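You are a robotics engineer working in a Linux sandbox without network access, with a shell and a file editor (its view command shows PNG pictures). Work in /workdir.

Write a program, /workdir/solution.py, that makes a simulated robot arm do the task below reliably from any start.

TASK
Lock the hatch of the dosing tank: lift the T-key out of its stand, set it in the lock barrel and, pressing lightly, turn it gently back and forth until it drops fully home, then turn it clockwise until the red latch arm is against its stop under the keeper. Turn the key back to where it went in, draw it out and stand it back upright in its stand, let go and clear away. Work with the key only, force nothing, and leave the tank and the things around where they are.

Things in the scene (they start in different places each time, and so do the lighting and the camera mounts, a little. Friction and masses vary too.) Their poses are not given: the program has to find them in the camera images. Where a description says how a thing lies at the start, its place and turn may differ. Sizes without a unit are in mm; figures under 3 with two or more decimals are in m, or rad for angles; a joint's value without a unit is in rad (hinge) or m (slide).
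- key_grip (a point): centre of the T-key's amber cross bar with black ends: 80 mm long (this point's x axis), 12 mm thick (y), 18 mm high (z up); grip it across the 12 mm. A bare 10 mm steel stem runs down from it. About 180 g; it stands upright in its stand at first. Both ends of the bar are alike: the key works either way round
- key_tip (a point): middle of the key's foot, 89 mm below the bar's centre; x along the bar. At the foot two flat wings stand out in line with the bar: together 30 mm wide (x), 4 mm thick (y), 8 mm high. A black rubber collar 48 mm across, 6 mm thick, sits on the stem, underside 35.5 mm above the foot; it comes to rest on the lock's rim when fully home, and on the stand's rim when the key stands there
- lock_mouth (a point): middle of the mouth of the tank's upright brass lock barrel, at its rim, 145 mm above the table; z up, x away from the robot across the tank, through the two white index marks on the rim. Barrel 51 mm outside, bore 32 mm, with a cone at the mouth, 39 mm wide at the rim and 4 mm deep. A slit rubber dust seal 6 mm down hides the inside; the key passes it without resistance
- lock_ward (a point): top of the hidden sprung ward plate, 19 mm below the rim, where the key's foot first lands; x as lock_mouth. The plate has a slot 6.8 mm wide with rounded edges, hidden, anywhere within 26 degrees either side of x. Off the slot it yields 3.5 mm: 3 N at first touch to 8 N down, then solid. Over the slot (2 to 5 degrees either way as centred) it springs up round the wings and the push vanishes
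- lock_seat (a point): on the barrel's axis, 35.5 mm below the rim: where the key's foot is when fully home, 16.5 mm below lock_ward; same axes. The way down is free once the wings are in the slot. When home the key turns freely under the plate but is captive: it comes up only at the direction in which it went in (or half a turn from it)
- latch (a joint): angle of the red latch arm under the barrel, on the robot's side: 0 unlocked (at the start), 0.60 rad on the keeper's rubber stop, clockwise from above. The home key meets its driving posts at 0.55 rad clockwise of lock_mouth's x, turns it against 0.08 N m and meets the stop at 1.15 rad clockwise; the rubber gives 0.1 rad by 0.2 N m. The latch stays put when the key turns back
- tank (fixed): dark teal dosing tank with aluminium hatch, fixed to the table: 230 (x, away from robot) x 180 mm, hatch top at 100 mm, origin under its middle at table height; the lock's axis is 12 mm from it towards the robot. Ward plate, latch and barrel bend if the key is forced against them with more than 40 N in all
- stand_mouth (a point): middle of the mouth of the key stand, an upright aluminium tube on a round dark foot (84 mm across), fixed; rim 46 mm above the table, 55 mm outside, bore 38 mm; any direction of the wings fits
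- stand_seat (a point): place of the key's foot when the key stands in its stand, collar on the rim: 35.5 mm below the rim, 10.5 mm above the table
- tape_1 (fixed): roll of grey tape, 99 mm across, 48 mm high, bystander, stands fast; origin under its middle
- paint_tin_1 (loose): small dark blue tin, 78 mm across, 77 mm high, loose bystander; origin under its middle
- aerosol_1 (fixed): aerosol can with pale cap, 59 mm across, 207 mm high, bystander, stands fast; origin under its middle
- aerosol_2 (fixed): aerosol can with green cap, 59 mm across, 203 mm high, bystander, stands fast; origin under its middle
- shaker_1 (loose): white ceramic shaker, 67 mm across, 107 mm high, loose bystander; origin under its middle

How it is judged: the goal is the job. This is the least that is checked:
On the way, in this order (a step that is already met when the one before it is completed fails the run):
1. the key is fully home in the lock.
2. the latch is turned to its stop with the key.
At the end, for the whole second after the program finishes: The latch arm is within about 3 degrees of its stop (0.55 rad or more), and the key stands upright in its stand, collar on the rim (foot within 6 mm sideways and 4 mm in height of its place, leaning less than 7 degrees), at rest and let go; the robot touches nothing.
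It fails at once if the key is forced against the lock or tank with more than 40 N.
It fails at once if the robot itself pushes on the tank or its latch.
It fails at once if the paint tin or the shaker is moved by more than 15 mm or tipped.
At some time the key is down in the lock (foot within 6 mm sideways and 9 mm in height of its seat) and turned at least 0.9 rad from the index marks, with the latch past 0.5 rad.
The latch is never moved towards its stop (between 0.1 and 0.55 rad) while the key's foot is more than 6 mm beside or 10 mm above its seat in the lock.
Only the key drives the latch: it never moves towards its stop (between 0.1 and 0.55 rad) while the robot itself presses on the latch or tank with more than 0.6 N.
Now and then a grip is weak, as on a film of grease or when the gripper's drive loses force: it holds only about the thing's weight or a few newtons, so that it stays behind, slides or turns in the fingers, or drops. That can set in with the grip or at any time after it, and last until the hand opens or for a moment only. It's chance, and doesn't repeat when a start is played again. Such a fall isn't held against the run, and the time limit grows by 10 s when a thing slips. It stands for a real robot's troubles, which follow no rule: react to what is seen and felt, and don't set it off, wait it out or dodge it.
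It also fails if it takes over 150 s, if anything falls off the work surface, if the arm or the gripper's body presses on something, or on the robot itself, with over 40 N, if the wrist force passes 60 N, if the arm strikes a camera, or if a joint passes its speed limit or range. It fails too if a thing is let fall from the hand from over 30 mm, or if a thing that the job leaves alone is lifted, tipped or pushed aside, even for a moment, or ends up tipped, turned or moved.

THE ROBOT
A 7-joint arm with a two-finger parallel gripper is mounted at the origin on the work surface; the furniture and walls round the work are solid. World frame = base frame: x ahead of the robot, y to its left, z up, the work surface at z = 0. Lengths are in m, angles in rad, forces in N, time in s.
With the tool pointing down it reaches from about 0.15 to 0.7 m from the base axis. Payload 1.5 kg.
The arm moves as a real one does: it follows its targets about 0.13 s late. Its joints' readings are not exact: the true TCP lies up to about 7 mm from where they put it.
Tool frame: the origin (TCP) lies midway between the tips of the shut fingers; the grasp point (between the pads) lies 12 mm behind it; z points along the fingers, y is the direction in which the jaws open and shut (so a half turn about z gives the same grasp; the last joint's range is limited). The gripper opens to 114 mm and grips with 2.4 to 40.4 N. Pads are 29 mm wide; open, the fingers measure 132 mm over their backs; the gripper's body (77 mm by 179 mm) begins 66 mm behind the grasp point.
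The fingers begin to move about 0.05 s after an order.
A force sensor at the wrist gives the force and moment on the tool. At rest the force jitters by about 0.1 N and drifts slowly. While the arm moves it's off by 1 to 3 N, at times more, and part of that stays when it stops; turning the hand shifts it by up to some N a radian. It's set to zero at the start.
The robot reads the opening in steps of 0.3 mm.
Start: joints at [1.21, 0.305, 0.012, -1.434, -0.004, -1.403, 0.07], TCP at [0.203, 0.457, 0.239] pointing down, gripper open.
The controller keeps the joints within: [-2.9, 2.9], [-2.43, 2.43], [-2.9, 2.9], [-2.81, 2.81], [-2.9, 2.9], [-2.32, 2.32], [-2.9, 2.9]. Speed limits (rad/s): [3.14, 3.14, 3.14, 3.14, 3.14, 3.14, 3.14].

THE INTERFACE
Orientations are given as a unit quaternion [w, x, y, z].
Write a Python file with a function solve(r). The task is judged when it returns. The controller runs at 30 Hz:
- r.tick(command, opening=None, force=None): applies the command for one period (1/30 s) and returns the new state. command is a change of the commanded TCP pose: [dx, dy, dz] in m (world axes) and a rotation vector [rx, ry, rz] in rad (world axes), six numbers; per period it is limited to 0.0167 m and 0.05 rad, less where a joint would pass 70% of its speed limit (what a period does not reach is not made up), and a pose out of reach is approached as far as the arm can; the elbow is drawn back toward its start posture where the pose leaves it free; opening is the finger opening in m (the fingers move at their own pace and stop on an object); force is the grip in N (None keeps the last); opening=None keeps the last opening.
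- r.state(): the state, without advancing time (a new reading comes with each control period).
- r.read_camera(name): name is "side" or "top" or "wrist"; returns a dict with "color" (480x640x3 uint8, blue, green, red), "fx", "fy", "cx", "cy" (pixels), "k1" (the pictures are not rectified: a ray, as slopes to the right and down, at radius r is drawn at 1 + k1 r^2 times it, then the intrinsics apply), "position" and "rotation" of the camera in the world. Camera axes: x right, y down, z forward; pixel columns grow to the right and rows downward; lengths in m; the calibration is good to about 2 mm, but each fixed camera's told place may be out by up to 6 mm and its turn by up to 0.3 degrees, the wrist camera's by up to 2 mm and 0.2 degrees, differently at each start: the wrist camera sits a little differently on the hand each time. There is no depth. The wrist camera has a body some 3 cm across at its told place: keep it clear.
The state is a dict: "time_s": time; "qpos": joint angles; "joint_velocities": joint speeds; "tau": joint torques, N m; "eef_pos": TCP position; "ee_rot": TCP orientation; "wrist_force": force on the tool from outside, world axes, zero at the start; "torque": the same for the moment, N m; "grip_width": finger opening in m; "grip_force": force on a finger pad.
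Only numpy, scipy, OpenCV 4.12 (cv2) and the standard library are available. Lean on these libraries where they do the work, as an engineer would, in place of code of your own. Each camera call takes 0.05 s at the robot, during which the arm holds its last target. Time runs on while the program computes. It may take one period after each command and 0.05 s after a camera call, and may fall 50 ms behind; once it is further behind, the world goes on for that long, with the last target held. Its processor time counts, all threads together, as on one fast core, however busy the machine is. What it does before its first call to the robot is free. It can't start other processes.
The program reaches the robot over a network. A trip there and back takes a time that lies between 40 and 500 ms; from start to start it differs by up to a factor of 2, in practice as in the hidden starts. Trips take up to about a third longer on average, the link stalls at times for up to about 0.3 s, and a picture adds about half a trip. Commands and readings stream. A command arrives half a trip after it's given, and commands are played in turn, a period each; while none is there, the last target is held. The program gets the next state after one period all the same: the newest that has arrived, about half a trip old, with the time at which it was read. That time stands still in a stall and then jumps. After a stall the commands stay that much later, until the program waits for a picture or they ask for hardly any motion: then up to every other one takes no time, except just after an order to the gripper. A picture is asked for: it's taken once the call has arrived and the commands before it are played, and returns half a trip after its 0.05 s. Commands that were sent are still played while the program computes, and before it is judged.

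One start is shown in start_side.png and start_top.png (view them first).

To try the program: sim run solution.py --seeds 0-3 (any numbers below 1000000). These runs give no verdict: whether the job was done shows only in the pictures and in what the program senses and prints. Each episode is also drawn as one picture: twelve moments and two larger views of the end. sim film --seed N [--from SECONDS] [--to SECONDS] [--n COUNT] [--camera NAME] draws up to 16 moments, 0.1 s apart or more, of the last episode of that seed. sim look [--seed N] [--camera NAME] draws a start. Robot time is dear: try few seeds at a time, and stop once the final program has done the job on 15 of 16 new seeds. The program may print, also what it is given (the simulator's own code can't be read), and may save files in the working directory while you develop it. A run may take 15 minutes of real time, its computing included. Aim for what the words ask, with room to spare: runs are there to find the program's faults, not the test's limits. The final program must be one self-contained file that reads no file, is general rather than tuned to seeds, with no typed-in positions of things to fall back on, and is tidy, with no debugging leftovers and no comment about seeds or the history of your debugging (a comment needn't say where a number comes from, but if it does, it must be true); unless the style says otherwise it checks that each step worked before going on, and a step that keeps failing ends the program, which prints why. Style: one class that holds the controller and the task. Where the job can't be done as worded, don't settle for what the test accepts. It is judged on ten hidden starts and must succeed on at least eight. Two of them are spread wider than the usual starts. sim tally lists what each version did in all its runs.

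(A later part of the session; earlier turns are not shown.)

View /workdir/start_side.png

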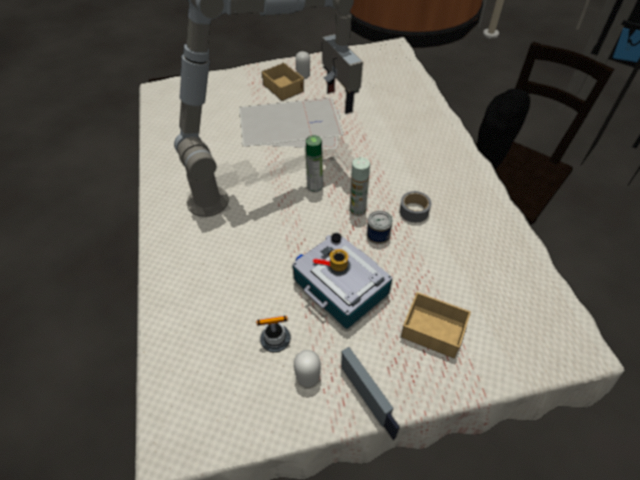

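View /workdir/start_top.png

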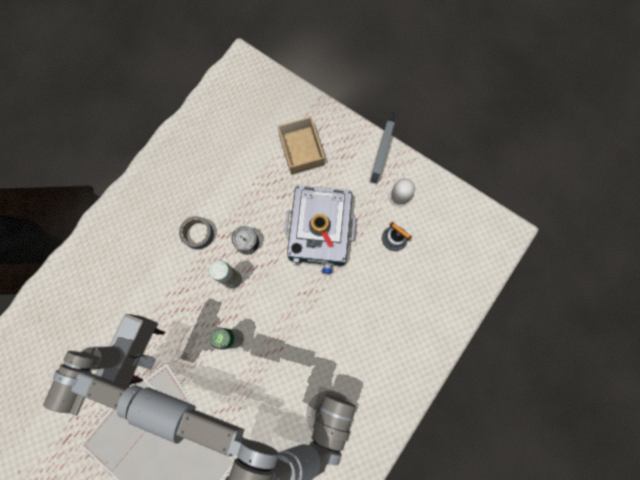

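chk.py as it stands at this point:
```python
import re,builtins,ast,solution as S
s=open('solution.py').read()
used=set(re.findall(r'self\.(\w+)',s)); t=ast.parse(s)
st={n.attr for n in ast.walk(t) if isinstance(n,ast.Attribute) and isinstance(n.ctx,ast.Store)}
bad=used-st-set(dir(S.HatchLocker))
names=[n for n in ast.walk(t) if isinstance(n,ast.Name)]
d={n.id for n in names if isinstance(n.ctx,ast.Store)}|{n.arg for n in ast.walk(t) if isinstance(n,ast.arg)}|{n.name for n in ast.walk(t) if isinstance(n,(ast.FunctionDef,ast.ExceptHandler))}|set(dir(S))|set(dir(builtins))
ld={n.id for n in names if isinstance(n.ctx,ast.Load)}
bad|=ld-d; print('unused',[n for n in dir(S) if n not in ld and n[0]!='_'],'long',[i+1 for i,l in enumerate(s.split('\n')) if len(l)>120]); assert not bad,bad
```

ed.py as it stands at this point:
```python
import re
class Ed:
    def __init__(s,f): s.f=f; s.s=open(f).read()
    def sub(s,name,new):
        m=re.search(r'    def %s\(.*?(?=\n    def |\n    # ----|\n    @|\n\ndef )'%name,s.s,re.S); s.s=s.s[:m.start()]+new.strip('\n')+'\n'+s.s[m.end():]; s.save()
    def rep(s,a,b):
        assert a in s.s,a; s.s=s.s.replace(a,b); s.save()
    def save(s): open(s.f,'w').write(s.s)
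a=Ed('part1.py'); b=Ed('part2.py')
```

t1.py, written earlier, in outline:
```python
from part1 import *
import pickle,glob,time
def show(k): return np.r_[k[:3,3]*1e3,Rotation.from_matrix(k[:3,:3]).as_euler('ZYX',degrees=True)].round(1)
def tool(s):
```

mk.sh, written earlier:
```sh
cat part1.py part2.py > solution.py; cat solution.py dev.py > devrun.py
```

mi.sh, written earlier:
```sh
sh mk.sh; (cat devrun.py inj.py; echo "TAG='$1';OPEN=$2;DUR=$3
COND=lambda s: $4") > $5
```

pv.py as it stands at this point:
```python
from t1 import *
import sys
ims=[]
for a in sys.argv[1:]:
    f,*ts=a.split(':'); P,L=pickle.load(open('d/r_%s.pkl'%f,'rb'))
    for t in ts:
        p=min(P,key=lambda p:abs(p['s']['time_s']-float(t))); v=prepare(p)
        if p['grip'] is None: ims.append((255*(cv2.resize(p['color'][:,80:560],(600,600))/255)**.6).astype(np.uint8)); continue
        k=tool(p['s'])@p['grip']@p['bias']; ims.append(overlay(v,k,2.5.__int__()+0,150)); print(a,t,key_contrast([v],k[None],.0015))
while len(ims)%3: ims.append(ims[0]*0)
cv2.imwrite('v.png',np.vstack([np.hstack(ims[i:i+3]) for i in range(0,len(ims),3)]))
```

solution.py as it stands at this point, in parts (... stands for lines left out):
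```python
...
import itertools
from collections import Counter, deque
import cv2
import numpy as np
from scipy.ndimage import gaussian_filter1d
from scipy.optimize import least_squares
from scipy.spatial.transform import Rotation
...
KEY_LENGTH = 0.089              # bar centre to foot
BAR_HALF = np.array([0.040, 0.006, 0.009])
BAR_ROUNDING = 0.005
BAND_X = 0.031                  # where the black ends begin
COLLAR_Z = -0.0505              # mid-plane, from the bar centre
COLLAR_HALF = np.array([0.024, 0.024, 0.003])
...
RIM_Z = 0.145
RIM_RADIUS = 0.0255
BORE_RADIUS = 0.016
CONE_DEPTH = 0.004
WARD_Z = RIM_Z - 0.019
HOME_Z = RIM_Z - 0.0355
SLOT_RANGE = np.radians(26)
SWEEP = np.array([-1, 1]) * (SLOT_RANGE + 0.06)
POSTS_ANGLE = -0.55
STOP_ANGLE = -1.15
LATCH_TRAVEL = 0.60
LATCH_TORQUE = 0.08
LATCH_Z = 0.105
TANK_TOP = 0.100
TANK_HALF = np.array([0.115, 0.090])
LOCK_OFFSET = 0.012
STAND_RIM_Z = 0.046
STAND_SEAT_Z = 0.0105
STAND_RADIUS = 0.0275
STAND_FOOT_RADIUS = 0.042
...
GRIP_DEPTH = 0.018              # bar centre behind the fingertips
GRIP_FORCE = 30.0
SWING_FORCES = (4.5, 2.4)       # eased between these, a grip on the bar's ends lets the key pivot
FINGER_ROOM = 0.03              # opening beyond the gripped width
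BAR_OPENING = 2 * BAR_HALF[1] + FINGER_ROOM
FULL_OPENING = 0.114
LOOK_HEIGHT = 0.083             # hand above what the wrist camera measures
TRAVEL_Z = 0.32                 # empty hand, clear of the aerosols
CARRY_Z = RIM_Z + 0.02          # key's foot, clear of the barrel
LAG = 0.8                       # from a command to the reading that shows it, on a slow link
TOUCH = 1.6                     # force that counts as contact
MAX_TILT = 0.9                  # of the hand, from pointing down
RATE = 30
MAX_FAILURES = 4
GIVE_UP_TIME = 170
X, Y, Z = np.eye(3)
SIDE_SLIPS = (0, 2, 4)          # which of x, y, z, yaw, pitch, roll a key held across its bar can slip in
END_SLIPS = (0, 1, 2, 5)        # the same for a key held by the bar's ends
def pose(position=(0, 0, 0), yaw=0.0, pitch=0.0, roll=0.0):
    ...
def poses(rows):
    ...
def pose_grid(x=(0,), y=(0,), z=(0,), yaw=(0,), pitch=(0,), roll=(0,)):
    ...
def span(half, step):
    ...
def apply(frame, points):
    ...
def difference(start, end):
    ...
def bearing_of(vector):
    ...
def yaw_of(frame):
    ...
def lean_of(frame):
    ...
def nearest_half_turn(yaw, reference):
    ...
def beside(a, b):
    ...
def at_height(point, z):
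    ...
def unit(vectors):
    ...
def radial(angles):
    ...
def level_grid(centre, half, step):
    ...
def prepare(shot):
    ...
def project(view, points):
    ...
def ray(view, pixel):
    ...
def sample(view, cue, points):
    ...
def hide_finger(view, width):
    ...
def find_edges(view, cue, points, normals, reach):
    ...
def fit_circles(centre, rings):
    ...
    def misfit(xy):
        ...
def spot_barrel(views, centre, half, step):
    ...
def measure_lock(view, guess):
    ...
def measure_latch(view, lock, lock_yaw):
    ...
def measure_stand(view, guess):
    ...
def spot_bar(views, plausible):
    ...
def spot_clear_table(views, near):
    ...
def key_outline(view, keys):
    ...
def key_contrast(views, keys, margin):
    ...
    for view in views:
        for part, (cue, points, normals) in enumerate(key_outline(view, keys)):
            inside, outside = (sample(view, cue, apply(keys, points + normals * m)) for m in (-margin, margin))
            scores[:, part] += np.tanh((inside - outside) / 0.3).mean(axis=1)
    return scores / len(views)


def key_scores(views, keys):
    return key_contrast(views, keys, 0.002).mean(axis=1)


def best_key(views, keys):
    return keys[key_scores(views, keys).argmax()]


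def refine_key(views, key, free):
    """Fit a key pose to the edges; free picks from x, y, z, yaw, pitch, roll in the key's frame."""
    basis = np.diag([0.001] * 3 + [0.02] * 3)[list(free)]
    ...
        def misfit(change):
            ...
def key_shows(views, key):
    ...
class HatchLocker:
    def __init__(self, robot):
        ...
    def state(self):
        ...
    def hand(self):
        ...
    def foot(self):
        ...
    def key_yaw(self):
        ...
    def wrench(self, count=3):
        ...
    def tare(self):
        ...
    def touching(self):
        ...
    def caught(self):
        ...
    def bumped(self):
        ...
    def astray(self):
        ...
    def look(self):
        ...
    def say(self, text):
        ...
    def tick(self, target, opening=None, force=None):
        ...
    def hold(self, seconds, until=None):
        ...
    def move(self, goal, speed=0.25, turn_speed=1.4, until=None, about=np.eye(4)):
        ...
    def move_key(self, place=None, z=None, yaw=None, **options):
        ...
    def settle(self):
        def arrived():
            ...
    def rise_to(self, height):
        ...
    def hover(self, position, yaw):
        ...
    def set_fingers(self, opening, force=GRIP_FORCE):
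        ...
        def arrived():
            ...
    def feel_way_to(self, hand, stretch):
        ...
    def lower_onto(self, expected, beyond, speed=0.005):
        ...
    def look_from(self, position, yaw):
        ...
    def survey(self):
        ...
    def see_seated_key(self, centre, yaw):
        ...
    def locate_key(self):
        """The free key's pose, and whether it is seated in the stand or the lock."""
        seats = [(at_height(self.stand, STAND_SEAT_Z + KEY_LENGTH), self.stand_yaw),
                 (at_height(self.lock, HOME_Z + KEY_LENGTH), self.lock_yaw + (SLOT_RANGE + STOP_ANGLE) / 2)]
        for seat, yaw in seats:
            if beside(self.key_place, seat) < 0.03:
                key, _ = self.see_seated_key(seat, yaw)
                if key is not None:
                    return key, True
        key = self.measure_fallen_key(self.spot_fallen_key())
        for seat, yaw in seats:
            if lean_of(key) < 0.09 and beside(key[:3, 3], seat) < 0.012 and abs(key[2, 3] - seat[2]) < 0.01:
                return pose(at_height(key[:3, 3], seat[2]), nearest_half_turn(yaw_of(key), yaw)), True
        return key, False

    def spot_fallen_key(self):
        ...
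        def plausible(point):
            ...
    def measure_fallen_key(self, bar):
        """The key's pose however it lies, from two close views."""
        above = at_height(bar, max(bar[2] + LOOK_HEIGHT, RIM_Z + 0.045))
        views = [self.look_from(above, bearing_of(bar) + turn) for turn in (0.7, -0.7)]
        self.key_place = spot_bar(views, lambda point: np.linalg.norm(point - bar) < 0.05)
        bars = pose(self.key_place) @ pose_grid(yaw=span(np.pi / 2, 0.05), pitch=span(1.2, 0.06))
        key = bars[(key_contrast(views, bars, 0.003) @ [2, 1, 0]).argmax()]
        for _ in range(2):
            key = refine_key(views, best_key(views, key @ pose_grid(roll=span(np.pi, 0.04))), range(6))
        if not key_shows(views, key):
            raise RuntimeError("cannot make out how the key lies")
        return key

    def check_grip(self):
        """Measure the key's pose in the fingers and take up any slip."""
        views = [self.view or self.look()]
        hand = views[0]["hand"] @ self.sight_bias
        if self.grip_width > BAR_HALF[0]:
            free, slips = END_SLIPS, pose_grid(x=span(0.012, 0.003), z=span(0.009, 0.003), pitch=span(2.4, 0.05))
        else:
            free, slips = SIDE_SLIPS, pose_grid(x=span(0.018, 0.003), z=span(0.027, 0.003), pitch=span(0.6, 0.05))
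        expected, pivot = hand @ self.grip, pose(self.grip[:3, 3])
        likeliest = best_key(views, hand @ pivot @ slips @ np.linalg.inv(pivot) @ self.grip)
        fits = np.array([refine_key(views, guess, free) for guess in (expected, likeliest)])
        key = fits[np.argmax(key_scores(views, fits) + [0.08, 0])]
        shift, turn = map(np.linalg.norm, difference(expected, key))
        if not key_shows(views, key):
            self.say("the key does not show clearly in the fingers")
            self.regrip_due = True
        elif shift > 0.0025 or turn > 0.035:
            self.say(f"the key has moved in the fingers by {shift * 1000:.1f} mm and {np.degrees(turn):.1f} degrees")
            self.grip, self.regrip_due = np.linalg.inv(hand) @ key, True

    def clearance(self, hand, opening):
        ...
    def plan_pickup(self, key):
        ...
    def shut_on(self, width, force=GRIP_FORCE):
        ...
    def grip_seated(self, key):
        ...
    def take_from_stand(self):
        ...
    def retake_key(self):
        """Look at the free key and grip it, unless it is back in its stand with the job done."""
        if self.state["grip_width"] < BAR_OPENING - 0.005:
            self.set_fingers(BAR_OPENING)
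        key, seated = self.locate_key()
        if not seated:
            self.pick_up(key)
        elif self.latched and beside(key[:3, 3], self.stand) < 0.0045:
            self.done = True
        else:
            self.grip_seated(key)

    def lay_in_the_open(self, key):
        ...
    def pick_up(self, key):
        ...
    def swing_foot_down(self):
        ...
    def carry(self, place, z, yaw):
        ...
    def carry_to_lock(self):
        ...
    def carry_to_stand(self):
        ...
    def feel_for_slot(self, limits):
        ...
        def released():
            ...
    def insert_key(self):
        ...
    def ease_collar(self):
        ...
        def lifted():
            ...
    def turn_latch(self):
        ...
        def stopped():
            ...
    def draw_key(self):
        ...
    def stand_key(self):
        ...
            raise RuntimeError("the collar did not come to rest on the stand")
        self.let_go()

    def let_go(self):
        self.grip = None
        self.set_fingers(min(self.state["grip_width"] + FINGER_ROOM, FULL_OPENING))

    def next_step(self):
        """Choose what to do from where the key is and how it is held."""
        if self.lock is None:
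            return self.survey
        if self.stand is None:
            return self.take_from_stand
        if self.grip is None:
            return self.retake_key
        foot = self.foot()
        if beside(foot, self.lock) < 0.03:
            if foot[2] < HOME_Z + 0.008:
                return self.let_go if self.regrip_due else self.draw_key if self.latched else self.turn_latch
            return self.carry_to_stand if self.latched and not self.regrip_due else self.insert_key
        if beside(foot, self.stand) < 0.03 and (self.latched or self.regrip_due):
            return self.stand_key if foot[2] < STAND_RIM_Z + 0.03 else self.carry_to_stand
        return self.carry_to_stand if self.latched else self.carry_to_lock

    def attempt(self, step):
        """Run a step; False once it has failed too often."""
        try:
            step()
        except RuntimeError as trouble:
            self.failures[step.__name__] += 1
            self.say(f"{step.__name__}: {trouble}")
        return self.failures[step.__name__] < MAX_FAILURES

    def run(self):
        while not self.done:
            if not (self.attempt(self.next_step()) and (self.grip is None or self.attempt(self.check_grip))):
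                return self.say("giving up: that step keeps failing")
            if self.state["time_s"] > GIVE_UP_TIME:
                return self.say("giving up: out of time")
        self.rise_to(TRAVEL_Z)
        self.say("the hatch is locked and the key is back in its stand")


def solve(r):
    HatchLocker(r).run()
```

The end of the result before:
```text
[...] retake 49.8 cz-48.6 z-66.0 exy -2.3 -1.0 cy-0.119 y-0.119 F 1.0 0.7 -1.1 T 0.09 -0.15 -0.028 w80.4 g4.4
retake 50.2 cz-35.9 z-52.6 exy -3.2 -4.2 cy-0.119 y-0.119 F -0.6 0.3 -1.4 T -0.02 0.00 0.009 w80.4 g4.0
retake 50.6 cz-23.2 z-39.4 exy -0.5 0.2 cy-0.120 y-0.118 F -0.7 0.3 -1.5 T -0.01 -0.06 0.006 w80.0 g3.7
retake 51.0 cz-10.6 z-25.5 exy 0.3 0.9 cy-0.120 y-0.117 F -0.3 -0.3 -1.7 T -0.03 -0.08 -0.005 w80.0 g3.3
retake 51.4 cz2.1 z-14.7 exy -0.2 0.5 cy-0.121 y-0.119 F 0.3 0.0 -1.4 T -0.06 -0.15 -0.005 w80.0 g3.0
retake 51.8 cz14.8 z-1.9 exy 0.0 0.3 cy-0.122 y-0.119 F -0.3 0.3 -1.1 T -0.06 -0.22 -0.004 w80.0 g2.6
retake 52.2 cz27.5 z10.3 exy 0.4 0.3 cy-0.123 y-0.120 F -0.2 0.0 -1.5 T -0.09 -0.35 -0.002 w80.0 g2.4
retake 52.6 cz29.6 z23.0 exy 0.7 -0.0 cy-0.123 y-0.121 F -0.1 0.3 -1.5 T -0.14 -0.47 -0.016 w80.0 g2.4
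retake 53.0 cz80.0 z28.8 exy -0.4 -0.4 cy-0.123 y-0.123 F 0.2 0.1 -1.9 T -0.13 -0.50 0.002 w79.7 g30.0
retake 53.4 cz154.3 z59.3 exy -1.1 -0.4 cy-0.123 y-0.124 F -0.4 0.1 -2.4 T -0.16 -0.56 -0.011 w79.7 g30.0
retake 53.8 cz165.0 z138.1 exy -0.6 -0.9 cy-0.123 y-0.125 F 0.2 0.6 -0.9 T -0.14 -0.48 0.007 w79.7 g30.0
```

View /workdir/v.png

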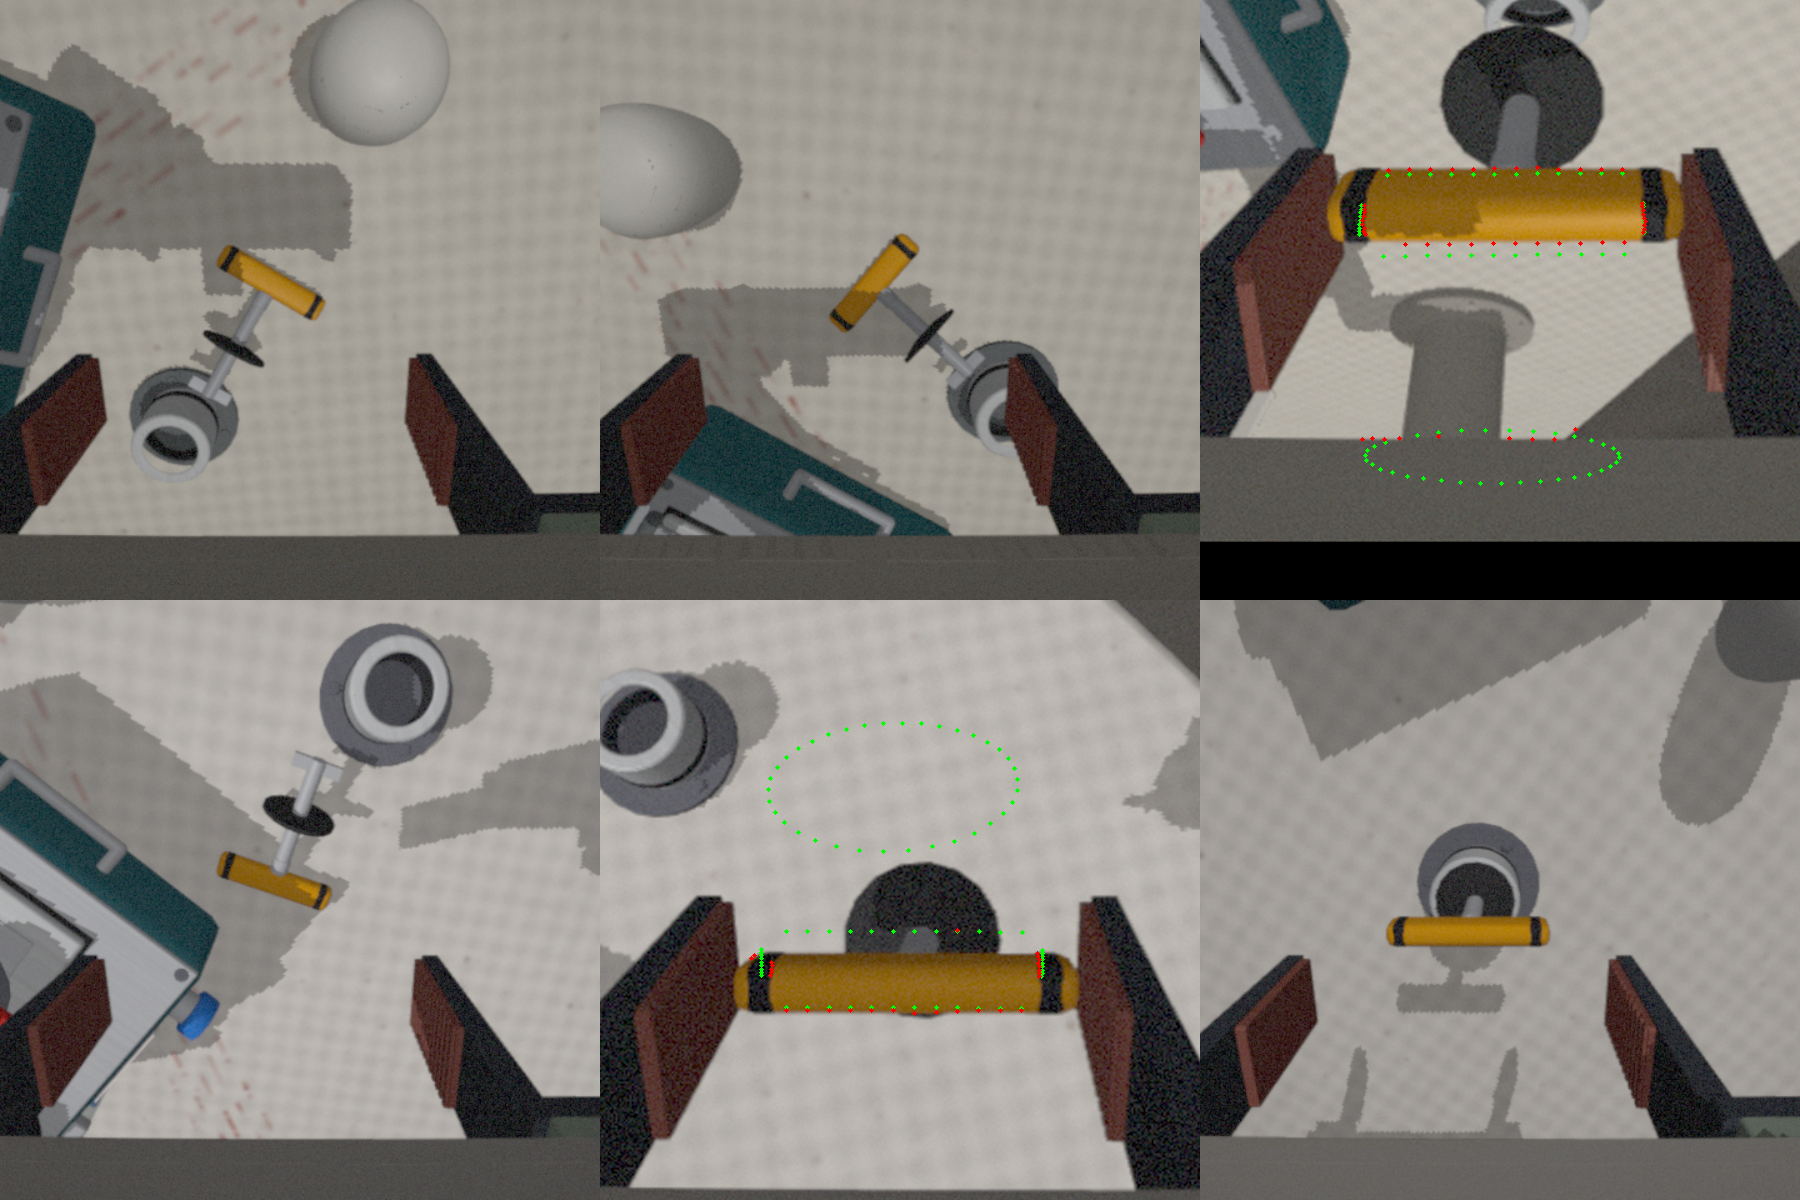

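```bash
cd /workdir; python3 - <<'E' && sh mk.sh && python3 chk.py && python3 - <<'E2'
from ed import *
a.rep("def key_scores(views, keys):\n    return key_contrast(views, keys, 0.002)","def key_scores(views, keys, margin=0.002):\n    return key_contrast(views, keys, margin)")
a.rep("def best_key(views, keys):\n    return keys[key_scores(views, keys)","def best_key(views, keys, margin=0.002):\n    return keys[key_scores(views, keys, margin)")
b.rep("""        for _ in range(2):
            key = refine_key(views, best_key(views, key @ pose_grid(roll=span(np.pi, 0.04))), range(6))
""","""        rolls = pose_grid(y=span(0.003, 0.0015), z=span(0.003, 0.0015), roll=span(np.pi, 0.05))
        for margin in (0.0015, 0.001):
            key = refine_key(views, best_key(views, key @ rolls, margin), range(6))
""")
b.rep("pitch=span(2.4, 0.05)","pitch=span(3.1, 0.06)")
E
from t1 import *
import solution as S
for f,t in (('495_-7',(36,41)),('571_-50',(76,81)),('571_-50',(95,104)),('601_1',(40,45))):
    P,L=pickle.load(open('d/r_%s.pkl'%f,'rb')); V=[prepare(p) for p in P if t[0]<p['s']['time_s']<t[1]][-2:]
    h=S.HatchLocker.__new__(S.HatchLocker); it=iter(V); h.look_from=lambda *a:next(it); t0=time.process_time()
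    k=h.measure_fallen_key(spot_bar(V,lambda p:p[2]<.05)); print(show(k),key_contrast(V,k[None],.001),time.process_time()-t0)
P,L=pickle.load(open('d/r_495_-7.pkl','rb')); p=P[-1]; v=prepare(p); v['hand']=tool(p['s']); h.view=v; h.sight_bias=p['bias']; h.grip=p['grip']; h.grip_width=.08; h.readings=[p['s']]; h.check_grip(); print(show(h.grip))
E2
```

```text
unused ['solve'] long []
[ 534.5 -243.1   12.1   74.6   -0.3  106. ] [[0.8573 0.934  0.9149]] 0.517306531
[ 441.  -163.6   10.4    9.6   -0.9 -105.2] [[0.8063 0.9483 0.9048]] 0.6838998460000001
[ 259.3 -196.7   10.3    9.1   -1.  -105.6] [[0.8096 0.9584 0.898 ]] 0.624039674
[ 423.7 -180.4   10.    12.4   -0.7 -105. ] [[0.7993 0.9315 0.8652]] 0.6285970180000002
 54.6 s  the key has moved in the fingers by 6.9 mm and 149.5 degrees
[  0.4  -0.  -18.9 -90.    0.    7.4]
```

```bash
cd /workdir; sh mi.sh carry_to_lock .016 9 's.target[2,3]>.22' i2.py; sim run i2.py --seeds 10 | grep -v -e drawn -e 'grip force'
sh mi.sh carry_to_lock .016 9 'beside(s.target[:3,3],s.lock)<.001 and s.target[2,3]<.245' i3.py; sim run i3.py --seeds 12 | grep -v -e drawn -e 'grip force'
```

```text
seed 10: ran (64.57 s, 1.16 s of it while the program computed)
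  peaks (forces smoothed over 0.04 s; joint_speed as a share of its limit): {'wrist_N': 3.41, 'joint_speed': 0.58}
  printed:
     24.6 s  DEV inject
     25.1 s  carry_to_lock: the key is twisting the fingers apart
     25.5 s  check_grip: the key has slipped out of the fingers
     34.5 s  retake_key: the key is not to be seen
     44.5 s  retake_key: the key is not to be seen
     53.5 s  retake_key: the key is not to be seen
     63.0 s  retake_key: the key is not to be seen
     63.0 s  giving up: that step keeps failing
    d/r_495_-7.pkl yaw -0.15 stand [ 0.4105 -0.2059  0.    ] shift [ 1.9379 -2.7977 -0.0274] bias [ 0.3 -0.2  1.5  0.3 -0.6  0. ]
    survey@0 take_from_stand@12 carry_to_lock@23 retake_key@25 retake_key@34 retake_key@44 retake_key@54
1 run
seed 12: ran (91.64 s, 1.38 s of it while the program computed)
  peaks (forces smoothed over 0.04 s; joint_speed as a share of its limit): {'wrist_N': 6.26, 'joint_speed': 0.55}
  printed:
     27.9 s  DEV inject
     29.2 s  the key has moved in the fingers by 26.8 mm and 1.2 degrees
     47.6 s  key home, slot at -18 degrees
     51.5 s  DEV key [495.  -32.7 198.5 -24.7   0.    0. ] off stand 213.0
     65.5 s  latch on its stop: seen at 0.60 rad, key turned 1.17 rad
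     88.7 s  DEV key [ 391.8 -218.3   99.5   62.3    0.     0. ] off stand 1.1
     89.9 s  the hatch is locked and the key is back in its stand
    d/r_495_-31.pkl yaw -0.14 stand [ 0.3923 -0.2193  0.    ] shift [ 1.0444 -1.8031 -0.0166] bias [ 0.8 -0.2  3.2 -0.2 -0.9  0. ]
    survey@0 take_from_stand@12 carry_to_lock@25 insert_key@29 let_go@49 retake_key@50 turn_latch@56 draw_key@66 carry_to_stand@74 stand_key@79 retake_key@87
1 run
```

```bash
cd /workdir; python3 pv.py 495_-7:29.5:32.5:34.4:42.5:44.4:53.4
```

View /workdir/v.png

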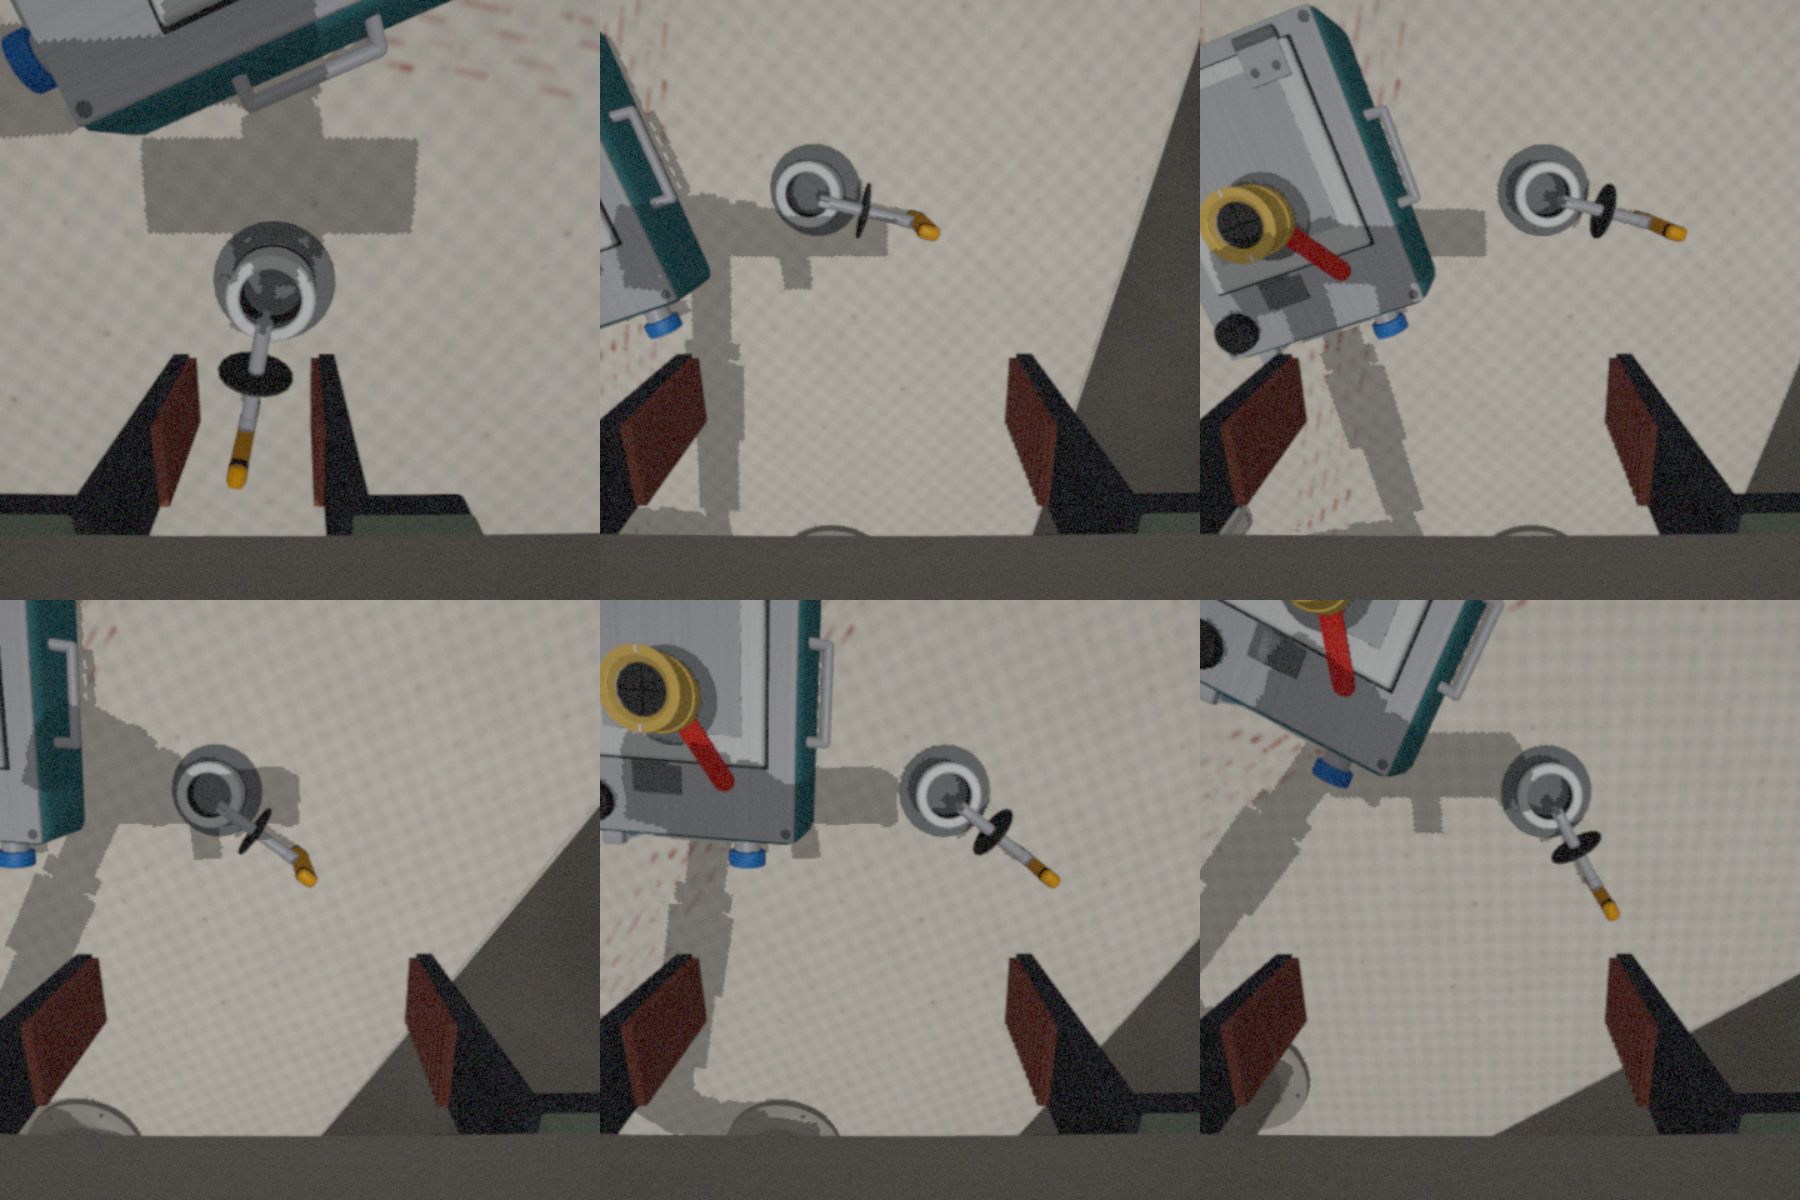

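```bash
cd /workdir; sh mi.sh carry_to_lock .016 9 'beside(s.target[:3,3],s.stand)>.06' i1.py; sim run i1.py --seeds 6 | grep -v -e drawn -e 'grip force'
(cat devrun.py; cat <<'E'
def _ins(s):
    if not hasattr(s,'once'):
        s.once=1; s.move_key(z=.128,speed=.02); s.settle(); s.grip=None; s.set_fingers(.11); s.move(s.target@pose((0,.06,0)),speed=.1); s.hold(1); return
    HatchLocker.insert_key(s)
_ins.__name__='insert_key'; Dev.insert_key=_ins
E
) > i4.py; sim run i4.py --seeds 15 | grep -v -e drawn -e 'grip force'
```

```text
seed 6: ran (118.62 s, 2.06 s of it while the program computed)
  peaks (forces smoothed over 0.04 s; joint_speed as a share of its limit): {'wrist_N': 5.2, 'joint_speed': 0.5}
  printed:
     25.7 s  DEV inject
     26.1 s  carry_to_lock: the key is twisting the fingers apart
     26.4 s  check_grip: the key has slipped out of the fingers
     37.4 s  DEV key [ 397.1 -114.4   10.9   36.4   -0.5 -105.1] off stand 182.3
     50.4 s  the key has moved in the fingers by 12.6 mm and 124.7 degrees
     71.7 s  key home, slot at 17 degrees
     77.3 s  DEV key [499.6 106.6 198.5  13.3   0.    0. ] off stand 394.1
     91.9 s  latch on its stop: seen at 0.61 rad, key turned 1.18 rad
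    115.8 s  DEV key [ 459.7 -284.5   99.5   65.7    0.     0. ] off stand 1.0
    117.0 s  the hatch is locked and the key is back in its stand
    d/r_500_105.pkl yaw -0.06 stand [ 0.46   -0.2855  0.    ] shift [ 1.7894 -1.0141 -0.0202] bias [ 1.5 -0.3  4.4  0.5 -1.   0. ]
    survey@0 take_from_stand@11 carry_to_lock@23 retake_key@26 carry_to_lock@50 insert_key@55 let_go@73 retake_key@73 turn_latch@82 draw_key@92 carry_to_stand@102 stand_key@107 retake_key@114
1 run
seed 15: ran (108.12 s, 1.72 s of it while the program computed)
  peaks (forces smoothed over 0.04 s; joint_speed as a share of its limit): {'wrist_N': 15.6, 'joint_speed': 0.55}
  printed:
     25.9 s  the key has moved in the fingers by 15.5 mm and 0.4 degrees
     36.7 s  DEV key [ 416.7 -253.1   99.5   68.5    0.     0. ] off stand 0.3
     57.3 s  DEV key [504.4 -29.9 198.5  16.2   0.    0. ] off stand 240.1
     73.8 s  latch on its stop: seen at 0.60 rad, key turned 1.17 rad
    105.1 s  DEV key [ 416.6 -252.2   99.5   68.7    0.     0. ] off stand 1.2
    106.3 s  the hatch is locked and the key is back in its stand
    d/r_506_-31.pkl yaw -0.19 stand [ 0.4166 -0.2534  0.    ] shift [ 1.6357 -3.465  -0.0294] bias [ 1.4 -0.3  3.5  0.3 -1.3 -0. ]
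    survey@0 take_from_stand@13 stand_key@26 retake_key@35 carry_to_lock@43 insert_key@48 retake_key@54 turn_latch@63 draw_key@74 carry_to_stand@90 stand_key@95 retake_key@103
1 run
```

```bash
cd /workdir; sim run i4.py --seeds 12 | grep -v -e drawn -e 'grip force'; sim film --seed 12 --from 30 --to 70 --n 12 --camera wrist
```

```text
seed 12: ran (149.37 s, 2.37 s of it while the program computed)
  peaks (forces smoothed over 0.04 s; joint_speed as a share of its limit): {'wrist_N': 7.06, 'joint_speed': 0.55}
  printed:
     37.9 s  DEV key [501.  -59.6 198.5  13.2   0.    0. ] off stand 193.3
     42.6 s  retake_key: the fingers did not get a firm grip on the bar
     56.0 s  DEV key [475.2  27.2 186.3  17.5  -1.7 -52.3] off stand 260.1
     68.2 s  the key has moved in the fingers by 0.4 mm and 58.9 degrees
    103.4 s  key home, slot at -17 degrees
    109.1 s  DEV key [494.4 -31.6 198.5 -24.9   0.    0. ] off stand 213.7
    123.3 s  latch on its stop: seen at 0.60 rad, key turned 1.17 rad
    146.4 s  DEV key [ 391.7 -218.3   99.5   62.3    0.     0. ] off stand 1.1
    147.6 s  the hatch is locked and the key is back in its stand
    d/r_495_-31.pkl yaw -0.14 stand [ 0.3923 -0.2193  0.    ] shift [ 1.04   -1.805  -0.0166] bias [ 0.9 -0.2  4.  -0.  -1.1  0. ]
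    survey@0 take_from_stand@12 carry_to_lock@25 insert_key@29 retake_key@35 retake_key@43 insert_key@68 let_go@105 retake_key@105 turn_latch@114 draw_key@123 carry_to_stand@132 stand_key@136 retake_key@144
1 run
picture: /workdir/pics/part_1_12.png
```

```bash
cd /workdir; python3 - <<'E' && sh mk.sh && python3 chk.py && cat part1.py && sed -n '/def stand_key/,$p' part2.py
from ed import *
b.rep("                if key is not None:\n","                if key is not None and beside(key[:3, 3], seat) < 0.012:\n")
b.sub('next_step','''
    def next_step(self):
        """Choose what to do from where the key is and how it is held.

        A grip that has slipped is renewed at the nearest place where the key rests by itself.
        """
        if self.lock is None:
            return self.survey
        if self.stand is None:
            return self.take_from_stand
        if self.grip is None:
            return self.retake_key
        foot = self.foot()
        if beside(foot, self.lock) < 0.03 and foot[2] < RIM_Z + 0.015:
            if foot[2] > HOME_Z + 0.008:
                return self.carry_to_stand if self.latched and not self.regrip_due else self.insert_key
            if self.regrip_due:
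                return self.let_go
            return self.draw_key if self.latched else self.turn_latch
        if beside(foot, self.stand) < 0.03 and (self.latched or self.regrip_due):
            return self.stand_key if foot[2] < STAND_RIM_Z + 0.03 else self.carry_to_stand
        return self.carry_to_stand if self.latched else self.carry_to_lock
''')
b.sub('run','''
    def run(self):
        while not self.done:
            if self.state["time_s"] > GIVE_UP_TIME:
                self.say("giving up: out of time")
                return
            if not (self.attempt(self.next_step()) and (self.grip is None or self.attempt(self.check_grip))):
                self.say("giving up: that step keeps failing")
                return
        self.rise_to(TRAVEL_Z)
        self.say("the hatch is locked and the key is back in its stand")
''')
b.rep("""            self.done = True
""","""            self.say(f"key upright in its stand, {1000 * beside(key[:3, 3], self.stand):.1f} mm off centre")
            self.done = True
""")
E
```

```text
unused ['solve'] long []
"""Lock the dosing tank's hatch with the T-key and put the key back in its stand.

Units are m, rad, N and s. Poses are 4x4 matrices. The key's frame is key_grip. The hand's frame
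has z up the fingers and coincides with the key's frame when the key is gripped as intended.
"""
import itertools
from collections import Counter, deque

import cv2
import numpy as np
from scipy.ndimage import gaussian_filter1d
from scipy.optimize import least_squares
from scipy.spatial.transform import Rotation

# Key
KEY_LENGTH = 0.089              # bar centre to foot
BAR_HALF = np.array([0.040, 0.006, 0.009])
BAR_ROUNDING = 0.005
BAND_X = 0.031                  # where the black ends begin
COLLAR_Z = -0.0505              # mid-plane, from the bar centre
COLLAR_HALF = np.array([0.024, 0.024, 0.003])

# Lock, tank and stand; angles count anticlockwise from the index marks
RIM_Z = 0.145
RIM_RADIUS = 0.0255
BORE_RADIUS = 0.016
CONE_DEPTH = 0.004
WARD_Z = RIM_Z - 0.019
HOME_Z = RIM_Z - 0.0355
SLOT_RANGE = np.radians(26)
SWEEP = np.array([-1, 1]) * (SLOT_RANGE + 0.06)
POSTS_ANGLE = -0.55
STOP_ANGLE = -1.15
LATCH_TRAVEL = 0.60
LATCH_TORQUE = 0.08
LATCH_Z = 0.105
TANK_TOP = 0.100
TANK_HALF = np.array([0.115, 0.090])
LOCK_OFFSET = 0.012
STAND_RIM_Z = 0.046
STAND_SEAT_Z = 0.0105
STAND_RADIUS = 0.0275
STAND_FOOT_RADIUS = 0.042

# Handling
GRIP_DEPTH = 0.018              # bar centre behind the fingertips
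GRIP_FORCE = 30.0
SWING_FORCES = (4.5, 2.4)       # eased between these, a grip on the bar's ends lets the key pivot
FINGER_ROOM = 0.03              # opening beyond the gripped width
BAR_OPENING = 2 * BAR_HALF[1] + FINGER_ROOM
FULL_OPENING = 0.114
LOOK_HEIGHT = 0.083             # hand above what the wrist camera measures
TRAVEL_Z = 0.32                 # empty hand, clear of the aerosols
CARRY_Z = RIM_Z + 0.02          # key's foot, clear of the barrel
LAG = 0.8                       # from a command to the reading that shows it, on a slow link
TOUCH = 1.6                     # force that counts as contact
MAX_TILT = 0.9                  # of the hand, from pointing down
RATE = 30
MAX_FAILURES = 4
GIVE_UP_TIME = 170

X, Y, Z = np.eye(3)
SIDE_SLIPS = (0, 2, 4)          # which of x, y, z, yaw, pitch, roll a key held across its bar can slip in
END_SLIPS = (0, 1, 2, 5)        # the same for a key held by the bar's ends


# ---------------------------------------------------------------- geometry

def pose(position=(0, 0, 0), yaw=0.0, pitch=0.0, roll=0.0):
    return poses(np.array([[*position, yaw, pitch, roll]]))[0]


def poses(rows):
    """Poses from rows of x, y, z, yaw, pitch, roll."""
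    out = np.tile(np.eye(4), (len(rows), 1, 1))
    out[:, :3, :3] = Rotation.from_euler("ZYX", rows[:, 3:]).as_matrix()
    out[:, :3, 3] = rows[:, :3]
    return out


def pose_grid(x=(0,), y=(0,), z=(0,), yaw=(0,), pitch=(0,), roll=(0,)):
    return poses(np.array(list(itertools.product(x, y, z, yaw, pitch, roll)), float))


def span(half, step):
    return np.arange(-half, half + step / 2, step)


def apply(frame, points):
    return points @ np.swapaxes(frame[..., :3, :3], -1, -2) + frame[..., None, :3, 3]


def difference(start, end):
    """Shift and rotation vector, in world axes, from one pose to another."""
    return end[:3, 3] - start[:3, 3], Rotation.from_matrix(end[:3, :3] @ start[:3, :3].T).as_rotvec()


def bearing_of(vector):
    return np.arctan2(vector[1], vector[0])


def yaw_of(frame):
    return bearing_of(frame[:3, 0])


def lean_of(frame):
    return np.arccos(np.clip(frame[2, 2], -1, 1))


def nearest_half_turn(yaw, reference):
    return reference + (yaw - reference + np.pi / 2) % np.pi - np.pi / 2


def beside(a, b):
    return np.linalg.norm(a[:2] - b[:2])


def at_height(point, z):
    return np.array([point[0], point[1], z])


def unit(vectors):
    return vectors / np.linalg.norm(vectors, axis=-1, keepdims=True)


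def radial(angles):
    return np.stack([np.cos(angles), np.sin(angles), np.zeros_like(angles)], axis=-1)


def level_grid(centre, half, step):
    x, y = np.meshgrid(span(half, step), span(half, step))
    return np.dstack([x, y, np.zeros_like(x)]) + centre


# ---------------------------------------------------------------- vision

def prepare(shot):
    """A camera reading with its pose as a matrix and with colour cues that the light hardly changes."""
    image = cv2.GaussianBlur(shot["color"].astype(np.float32), (0, 0), 0.6)
    white = np.percentile(image[::5, ::5], 85, axis=(0, 1))
    blue, green, red = cv2.split(image * np.float32(140 / white))
    frame = pose(shot["position"])
    frame[:3, :3] = Rotation.from_quat(shot["rotation"], scalar_first=True).as_matrix()
    return dict(shot, pose=frame, hidden=np.zeros_like(red),
                yellow=2 * (np.minimum(red, green) - blue) / (red + blue + 30),
                amber=(np.minimum(0.7 * red, green) - blue) / (green + blue + 20),
                red=(red - green - 1.5 * np.abs(green - blue)) / (red + green + 30),
                dark=-0.5 * np.log(red + green + blue + 30))


def project(view, points):
    local = (points - view["pose"][:3, 3]) @ view["pose"][:3, :3]
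    u, v = local[..., 0] / local[..., 2], local[..., 1] / local[..., 2]
    stretch = 1 + view["k1"] * np.minimum(u * u + v * v, 2)
    return np.stack([u * stretch * view["fx"] + view["cx"], v * stretch * view["fy"] + view["cy"]], axis=-1)


def ray(view, pixel):
    matrix = np.array([[view["fx"], 0, view["cx"]], [0, view["fy"], view["cy"]], [0, 0, 1]])
    slopes = cv2.undistortPoints(np.array([[pixel]], float), matrix, np.array([view["k1"], 0, 0, 0]))
    return unit(view["pose"][:3, :3] @ np.append(slopes, 1))


def sample(view, cue, points):
    """A cue's values at a two-dimensional array of world points."""
    pixels = project(view, points).astype(np.float32)
    return cv2.remap(view[cue], pixels, None, cv2.INTER_LINEAR, borderMode=cv2.BORDER_REPLICATE)


def hide_finger(view, width):
    """Mark the part of a wrist view that the finger on the camera's side covers."""
    box = itertools.product((-0.016, 0.016), (0.001 - width / 2, -0.012 - width / 2), (-GRIP_DEPTH, 0.05))
    outline = cv2.convexHull(np.int32(project(view, apply(view["hand"], np.array(list(box))))))
    cv2.fillConvexPoly(view["hidden"], outline, 1)


def find_edges(view, cue, points, normals, reach):
    """Where the cue falls most steeply along each normal, and whether that fall is distinct."""
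    steps = span(reach, 0.0001)
    profiles = sample(view, cue, points[:, None] + normals[:, None] * steps[:, None])
    slopes = gaussian_filter1d(profiles, 5, axis=1, order=1)
    return points + normals * steps[slopes.argmin(axis=1), None], slopes.min(axis=1) < -0.005


def fit_circles(centre, rings):
    """Common centre of level circles, given as (edge points, radius), and the share of points on them."""
    def misfit(xy):
        return np.concatenate([np.linalg.norm(p[:, :2] - xy, axis=1) - radius for p, radius in rings]) * 1000

    fit = least_squares(misfit, centre[:2], loss="cauchy", f_scale=0.5, x_scale=0.001)
    return np.append(fit.x, centre[2]), np.mean(np.abs(fit.fun) < 1)


def spot_barrel(views, centre, half, step):
    """The place at rim height that looks most like a brass ring in all the views."""
    radius = np.linalg.norm(level_grid(0, 0.045, step), axis=2)
    zones = (radius > BORE_RADIUS) & (radius < RIM_RADIUS), radius < 0.012, radius > 0.035
    places = level_grid(centre, half, step)
    scores = []
    for view in views:
        plan = sample(view, "yellow", places)
        ring, hole, around = (cv2.filter2D(plan, -1, zone / zone.sum()) for zone in zones)
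        scores.append(ring - np.maximum(hole, around))
    return places.reshape(-1, 3)[np.sum(scores, axis=0).argmax()]


def measure_lock(view, guess):
    """The lock's mouth and the direction of its index marks, from a close view."""
    mouth = spot_barrel([view], guess, 0.07, 0.001)
    out = radial(np.radians(np.arange(0, 360, 4)))
    far = out[out @ (mouth - view["pose"][:3, 3]) > 0]
    for reach in (0.004, 0.002):
        bore, _ = find_edges(view, "yellow", mouth + out * BORE_RADIUS - CONE_DEPTH * Z, -out, reach)
        rim, _ = find_edges(view, "yellow", mouth + far * RIM_RADIUS, far, reach)
        mouth, support = fit_circles(mouth, [(bore, BORE_RADIUS), (rim, RIM_RADIUS)])
    if support < 0.7:
        raise RuntimeError("the lock's mouth is not to be seen")
    angles = np.radians(np.arange(-90, 90, 0.25))
    radii = np.outer([-1, 1], np.linspace(0.021, 0.024, 7)).reshape(-1, 1)
    brass = sample(view, "yellow", mouth + radial(angles)[:, None] * radii).mean(axis=1)
    return mouth, angles[gaussian_filter1d(brass, 6, mode="wrap").argmin()]


def measure_latch(view, lock, lock_yaw):
    """The latch's angle, from the red between barrel and keeper; None if that is not in full view."""
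    angles = np.arange(-0.4, 1.1, 0.005)
    arms = radial(lock_yaw + np.pi + LATCH_TRAVEL - angles)[:, None] * np.linspace(0.040, 0.043, 5)[:, None]
    red = sample(view, "red", at_height(lock, LATCH_Z) + arms).mean(axis=1)
    covered = angles[red > max(0.15, red.max() / 2)]
    return covered.mean() if covered.size and 0.32 < np.ptp(covered) < 0.45 else None


def measure_stand(view, guess):
    """The stand's axis at table height, from the near half of its dark foot; None if unclear."""
    centre = np.append(guess[:2], 0)
    out = radial(np.radians(np.arange(0, 360, 3)))
    near = out[out @ (centre - view["pose"][:3, 3]) < 0]
    for reach in (0.006, 0.003, 0.002):
        edge, _ = find_edges(view, "dark", centre + near * STAND_FOOT_RADIUS, near, reach)
        centre, support = fit_circles(centre, [(edge, STAND_FOOT_RADIUS)])
    return centre if support > 0.7 else None


def spot_bar(views, plausible):
    """Centre of the most amber bar-sized patch that two views agree on, in a plausible place."""
    patches = []
    for view in views:
        found = []
        for level in (0.05, 0.1, 0.15, 0.2, 0.3, 0.4, 0.5, 0.6):
            count, labels, stats, centres = cv2.connectedComponentsWithStats(np.uint8(view["amber"] > level))
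            for i in 1 + np.flatnonzero(stats[1:, cv2.CC_STAT_AREA] > 25):
                left, top, width, height, _ = stats[i]
                pixels = np.argwhere(labels[top:top + height, left:left + width] == i)
                sides = np.sqrt(12 * np.abs(np.linalg.eigvalsh(np.cov(pixels.T)))) / view["fx"]
                if 1.8 * sides[0] < sides[1] < 12 * sides[0]:
                    found.append((ray(view, centres[i]), sides, level))
        patches.append(found[-40:])
    eyes = [view["pose"][:3, 3] for view in views]
    best_score, best = -np.inf, None
    for pair in itertools.product(*patches):
        rays, sides, levels = map(np.array, zip(*pair))
        ranges = np.linalg.lstsq(np.c_[rays[0], -rays[1]], eyes[1] - eyes[0], rcond=None)[0]
        points = eyes + rays * ranges[:, None]
        centre, gap = points.mean(axis=0), np.linalg.norm(points[0] - points[1])
        widths, lengths = (sides * ranges[:, None]).T
        bar_sized = widths.max() < 0.028 and 0.035 < lengths.min() and lengths.max() < 0.105
        score = sum(levels) - gap / 0.05 - np.abs(lengths - 2 * BAND_X).sum() / 0.1
        if gap < 0.035 and bar_sized and plausible(centre) and score > best_score:
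            best_score, best = score, centre
    if best is None:
        raise RuntimeError("the key is not to be seen")
    return best


def spot_clear_table(views, near):
    """A place within easy reach, close to a point, around which the views show only bare table."""
    step = 0.005
    places = level_grid(at_height(near, 0), 0.45, step)
    disc = np.uint8(np.linalg.norm(level_grid(0, 0.12, step), axis=2) < 0.12)
    clutter = sum(cv2.dilate(cv2.blur(sample(view, "dark", places), (3, 3)), disc) for view in views)
    reach = np.linalg.norm(places, axis=2)
    cost = clutter + 0.5 * np.linalg.norm(places - near, axis=2) + 10 * ((reach < 0.28) | (reach > 0.6))
    return places.reshape(-1, 3)[cost.argmin()]


def key_outline(view, keys):
    """For each key pose, the edges of bar sides, black ends and collar as the view sees them.

    Returns (cue, points, outward normals) for the three parts, in the key's frame.
    """
    eye = np.einsum("nji,nj->ni", keys[:, :3, :3], view["pose"][:3, 3] - keys[:, :3, 3])[:, None]
    facing = unit(eye * (Y + Z))
    across = np.cross(X, facing)

    side_normals = across * np.repeat([-1, 1], 12)[:, None]
    sides = (np.tile(np.linspace(-0.027, 0.027, 12), 2)[:, None] * X
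             + np.sign(side_normals) * (BAR_HALF - BAR_ROUNDING) + side_normals * BAR_ROUNDING)

    along = np.repeat([-1, 1], 9)[:, None] * X
    ends = along * BAND_X + unit(facing + across * np.tile(span(0.4, 0.1), 2)[:, None]) * BAR_HALF

    # The collar is lens-shaped: scaled to a sphere, its outline is the circle square to the line of sight.
    sight = unit((eye - COLLAR_Z * Z) / COLLAR_HALF)
    first = unit(np.cross(X, sight))
    turns = np.radians(np.arange(0, 360, 10))[:, None]
    circle = first * np.cos(turns) + np.cross(sight, first) * np.sin(turns)
    return [("amber", sides, side_normals), ("amber", ends, np.broadcast_to(along, ends.shape)),
            ("dark", COLLAR_Z * Z + circle * COLLAR_HALF, unit(circle / COLLAR_HALF))]


def key_contrast(views, keys, margin):
    """How well each key pose's outline shows in the views, from 0 to 1, for each of its parts."""
    scores = np.zeros((len(keys), 3))
    for view in views:
        for part, (cue, points, normals) in enumerate(key_outline(view, keys)):
            inside, outside = (sample(view, cue, apply(keys, points + normals * m)) for m in (-margin, margin))
            scores[:, part] += np.tanh((inside - outside) / 0.3).mean(axis=1)
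    return scores / len(views)


def key_scores(views, keys, margin=0.002):
    return key_contrast(views, keys, margin).mean(axis=1)


def best_key(views, keys, margin=0.002):
    return keys[key_scores(views, keys, margin).argmax()]


def refine_key(views, key, free):
    """Fit a key pose to the edges; free picks from x, y, z, yaw, pitch, roll in the key's frame."""
    basis = np.diag([0.001] * 3 + [0.02] * 3)[list(free)]
    for reach in (0.003, 0.002, 0.0015):
        matches = []
        for view in views:
            for cue, (points,), (normals,) in key_outline(view, key[None]):
                outward = normals @ key[:3, :3].T
                edge, seen = find_edges(view, cue, apply(key, points), outward, reach)
                seen &= sample(view, "hidden", apply(key, points)[None])[0] == 0
                pixels = project(view, edge[seen])
                directions = unit(project(view, edge[seen] + 0.001 * outward[seen]) - pixels)
                matches.append((view, points[seen], pixels, directions))

        def misfit(change):
            trial = key @ poses(change[None] @ basis)[0]
            errors = [((project(v, apply(trial, p)) - px) * d).sum(axis=1) for v, p, px, d in matches]
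            return np.concatenate(errors + [0.05 * change])

        change = least_squares(misfit, np.zeros(len(basis)), loss="soft_l1", f_scale=0.5, max_nfev=8).x
        key = key @ poses(change[None] @ basis)[0]
    return key


def key_shows(views, key):
    sides, ends, collar = key_contrast(views, key[None], 0.0015)[0]
    return sides > 0.3 and ends > 0.25 and collar > 0.1
    def stand_key(self):
        self.move_key(self.stand, speed=0.03)
        self.settle()
        self.tare()
        if self.foot()[2] > STAND_RIM_Z - 0.004:
            if (self.move_key(z=STAND_RIM_Z - 0.004, speed=0.008, until=self.touching)
                    or self.hold(LAG, until=self.touching)):
                self.move_key(z=STAND_RIM_Z + 0.007)
                raise RuntimeError("the key caught on the stand's rim")
        self.move_key(z=STAND_SEAT_Z + 0.004, speed=0.04)
        self.settle()
        height = self.lower_onto(STAND_SEAT_Z, 0.008)
        if height is None or height > STAND_SEAT_Z + 0.01:
            raise RuntimeError("the collar did not come to rest on the stand")
        self.let_go()

    def let_go(self):
        self.grip = None
        self.set_fingers(min(self.state["grip_width"] + FINGER_ROOM, FULL_OPENING))

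    def next_step(self):
        """Choose what to do from where the key is and how it is held.

        A grip that has slipped is renewed at the nearest place where the key rests by itself.
        """
        if self.lock is None:
            return self.survey
        if self.stand is None:
            return self.take_from_stand
        if self.grip is None:
            return self.retake_key
        foot = self.foot()
        if beside(foot, self.lock) < 0.03 and foot[2] < RIM_Z + 0.015:
            if foot[2] > HOME_Z + 0.008:
                return self.carry_to_stand if self.latched and not self.regrip_due else self.insert_key
            if self.regrip_due:
                return self.let_go
            return self.draw_key if self.latched else self.turn_latch
        if beside(foot, self.stand) < 0.03 and (self.latched or self.regrip_due):
            return self.stand_key if foot[2] < STAND_RIM_Z + 0.03 else self.carry_to_stand
        return self.carry_to_stand if self.latched else self.carry_to_lock

    def attempt(self, step):
        """Run a step; False once it has failed too often."""
        try:
            step()
        except RuntimeError as trouble:
            self.failures[step.__name__] += 1
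            self.say(f"{step.__name__}: {trouble}")
        return self.failures[step.__name__] < MAX_FAILURES

    def run(self):
        while not self.done:
            if self.state["time_s"] > GIVE_UP_TIME:
                self.say("giving up: out of time")
                return
            if not (self.attempt(self.next_step()) and (self.grip is None or self.attempt(self.check_grip))):
                self.say("giving up: that step keeps failing")
                return
        self.rise_to(TRAVEL_Z)
        self.say("the hatch is locked and the key is back in its stand")


def solve(r):
    HatchLocker(r).run()
```

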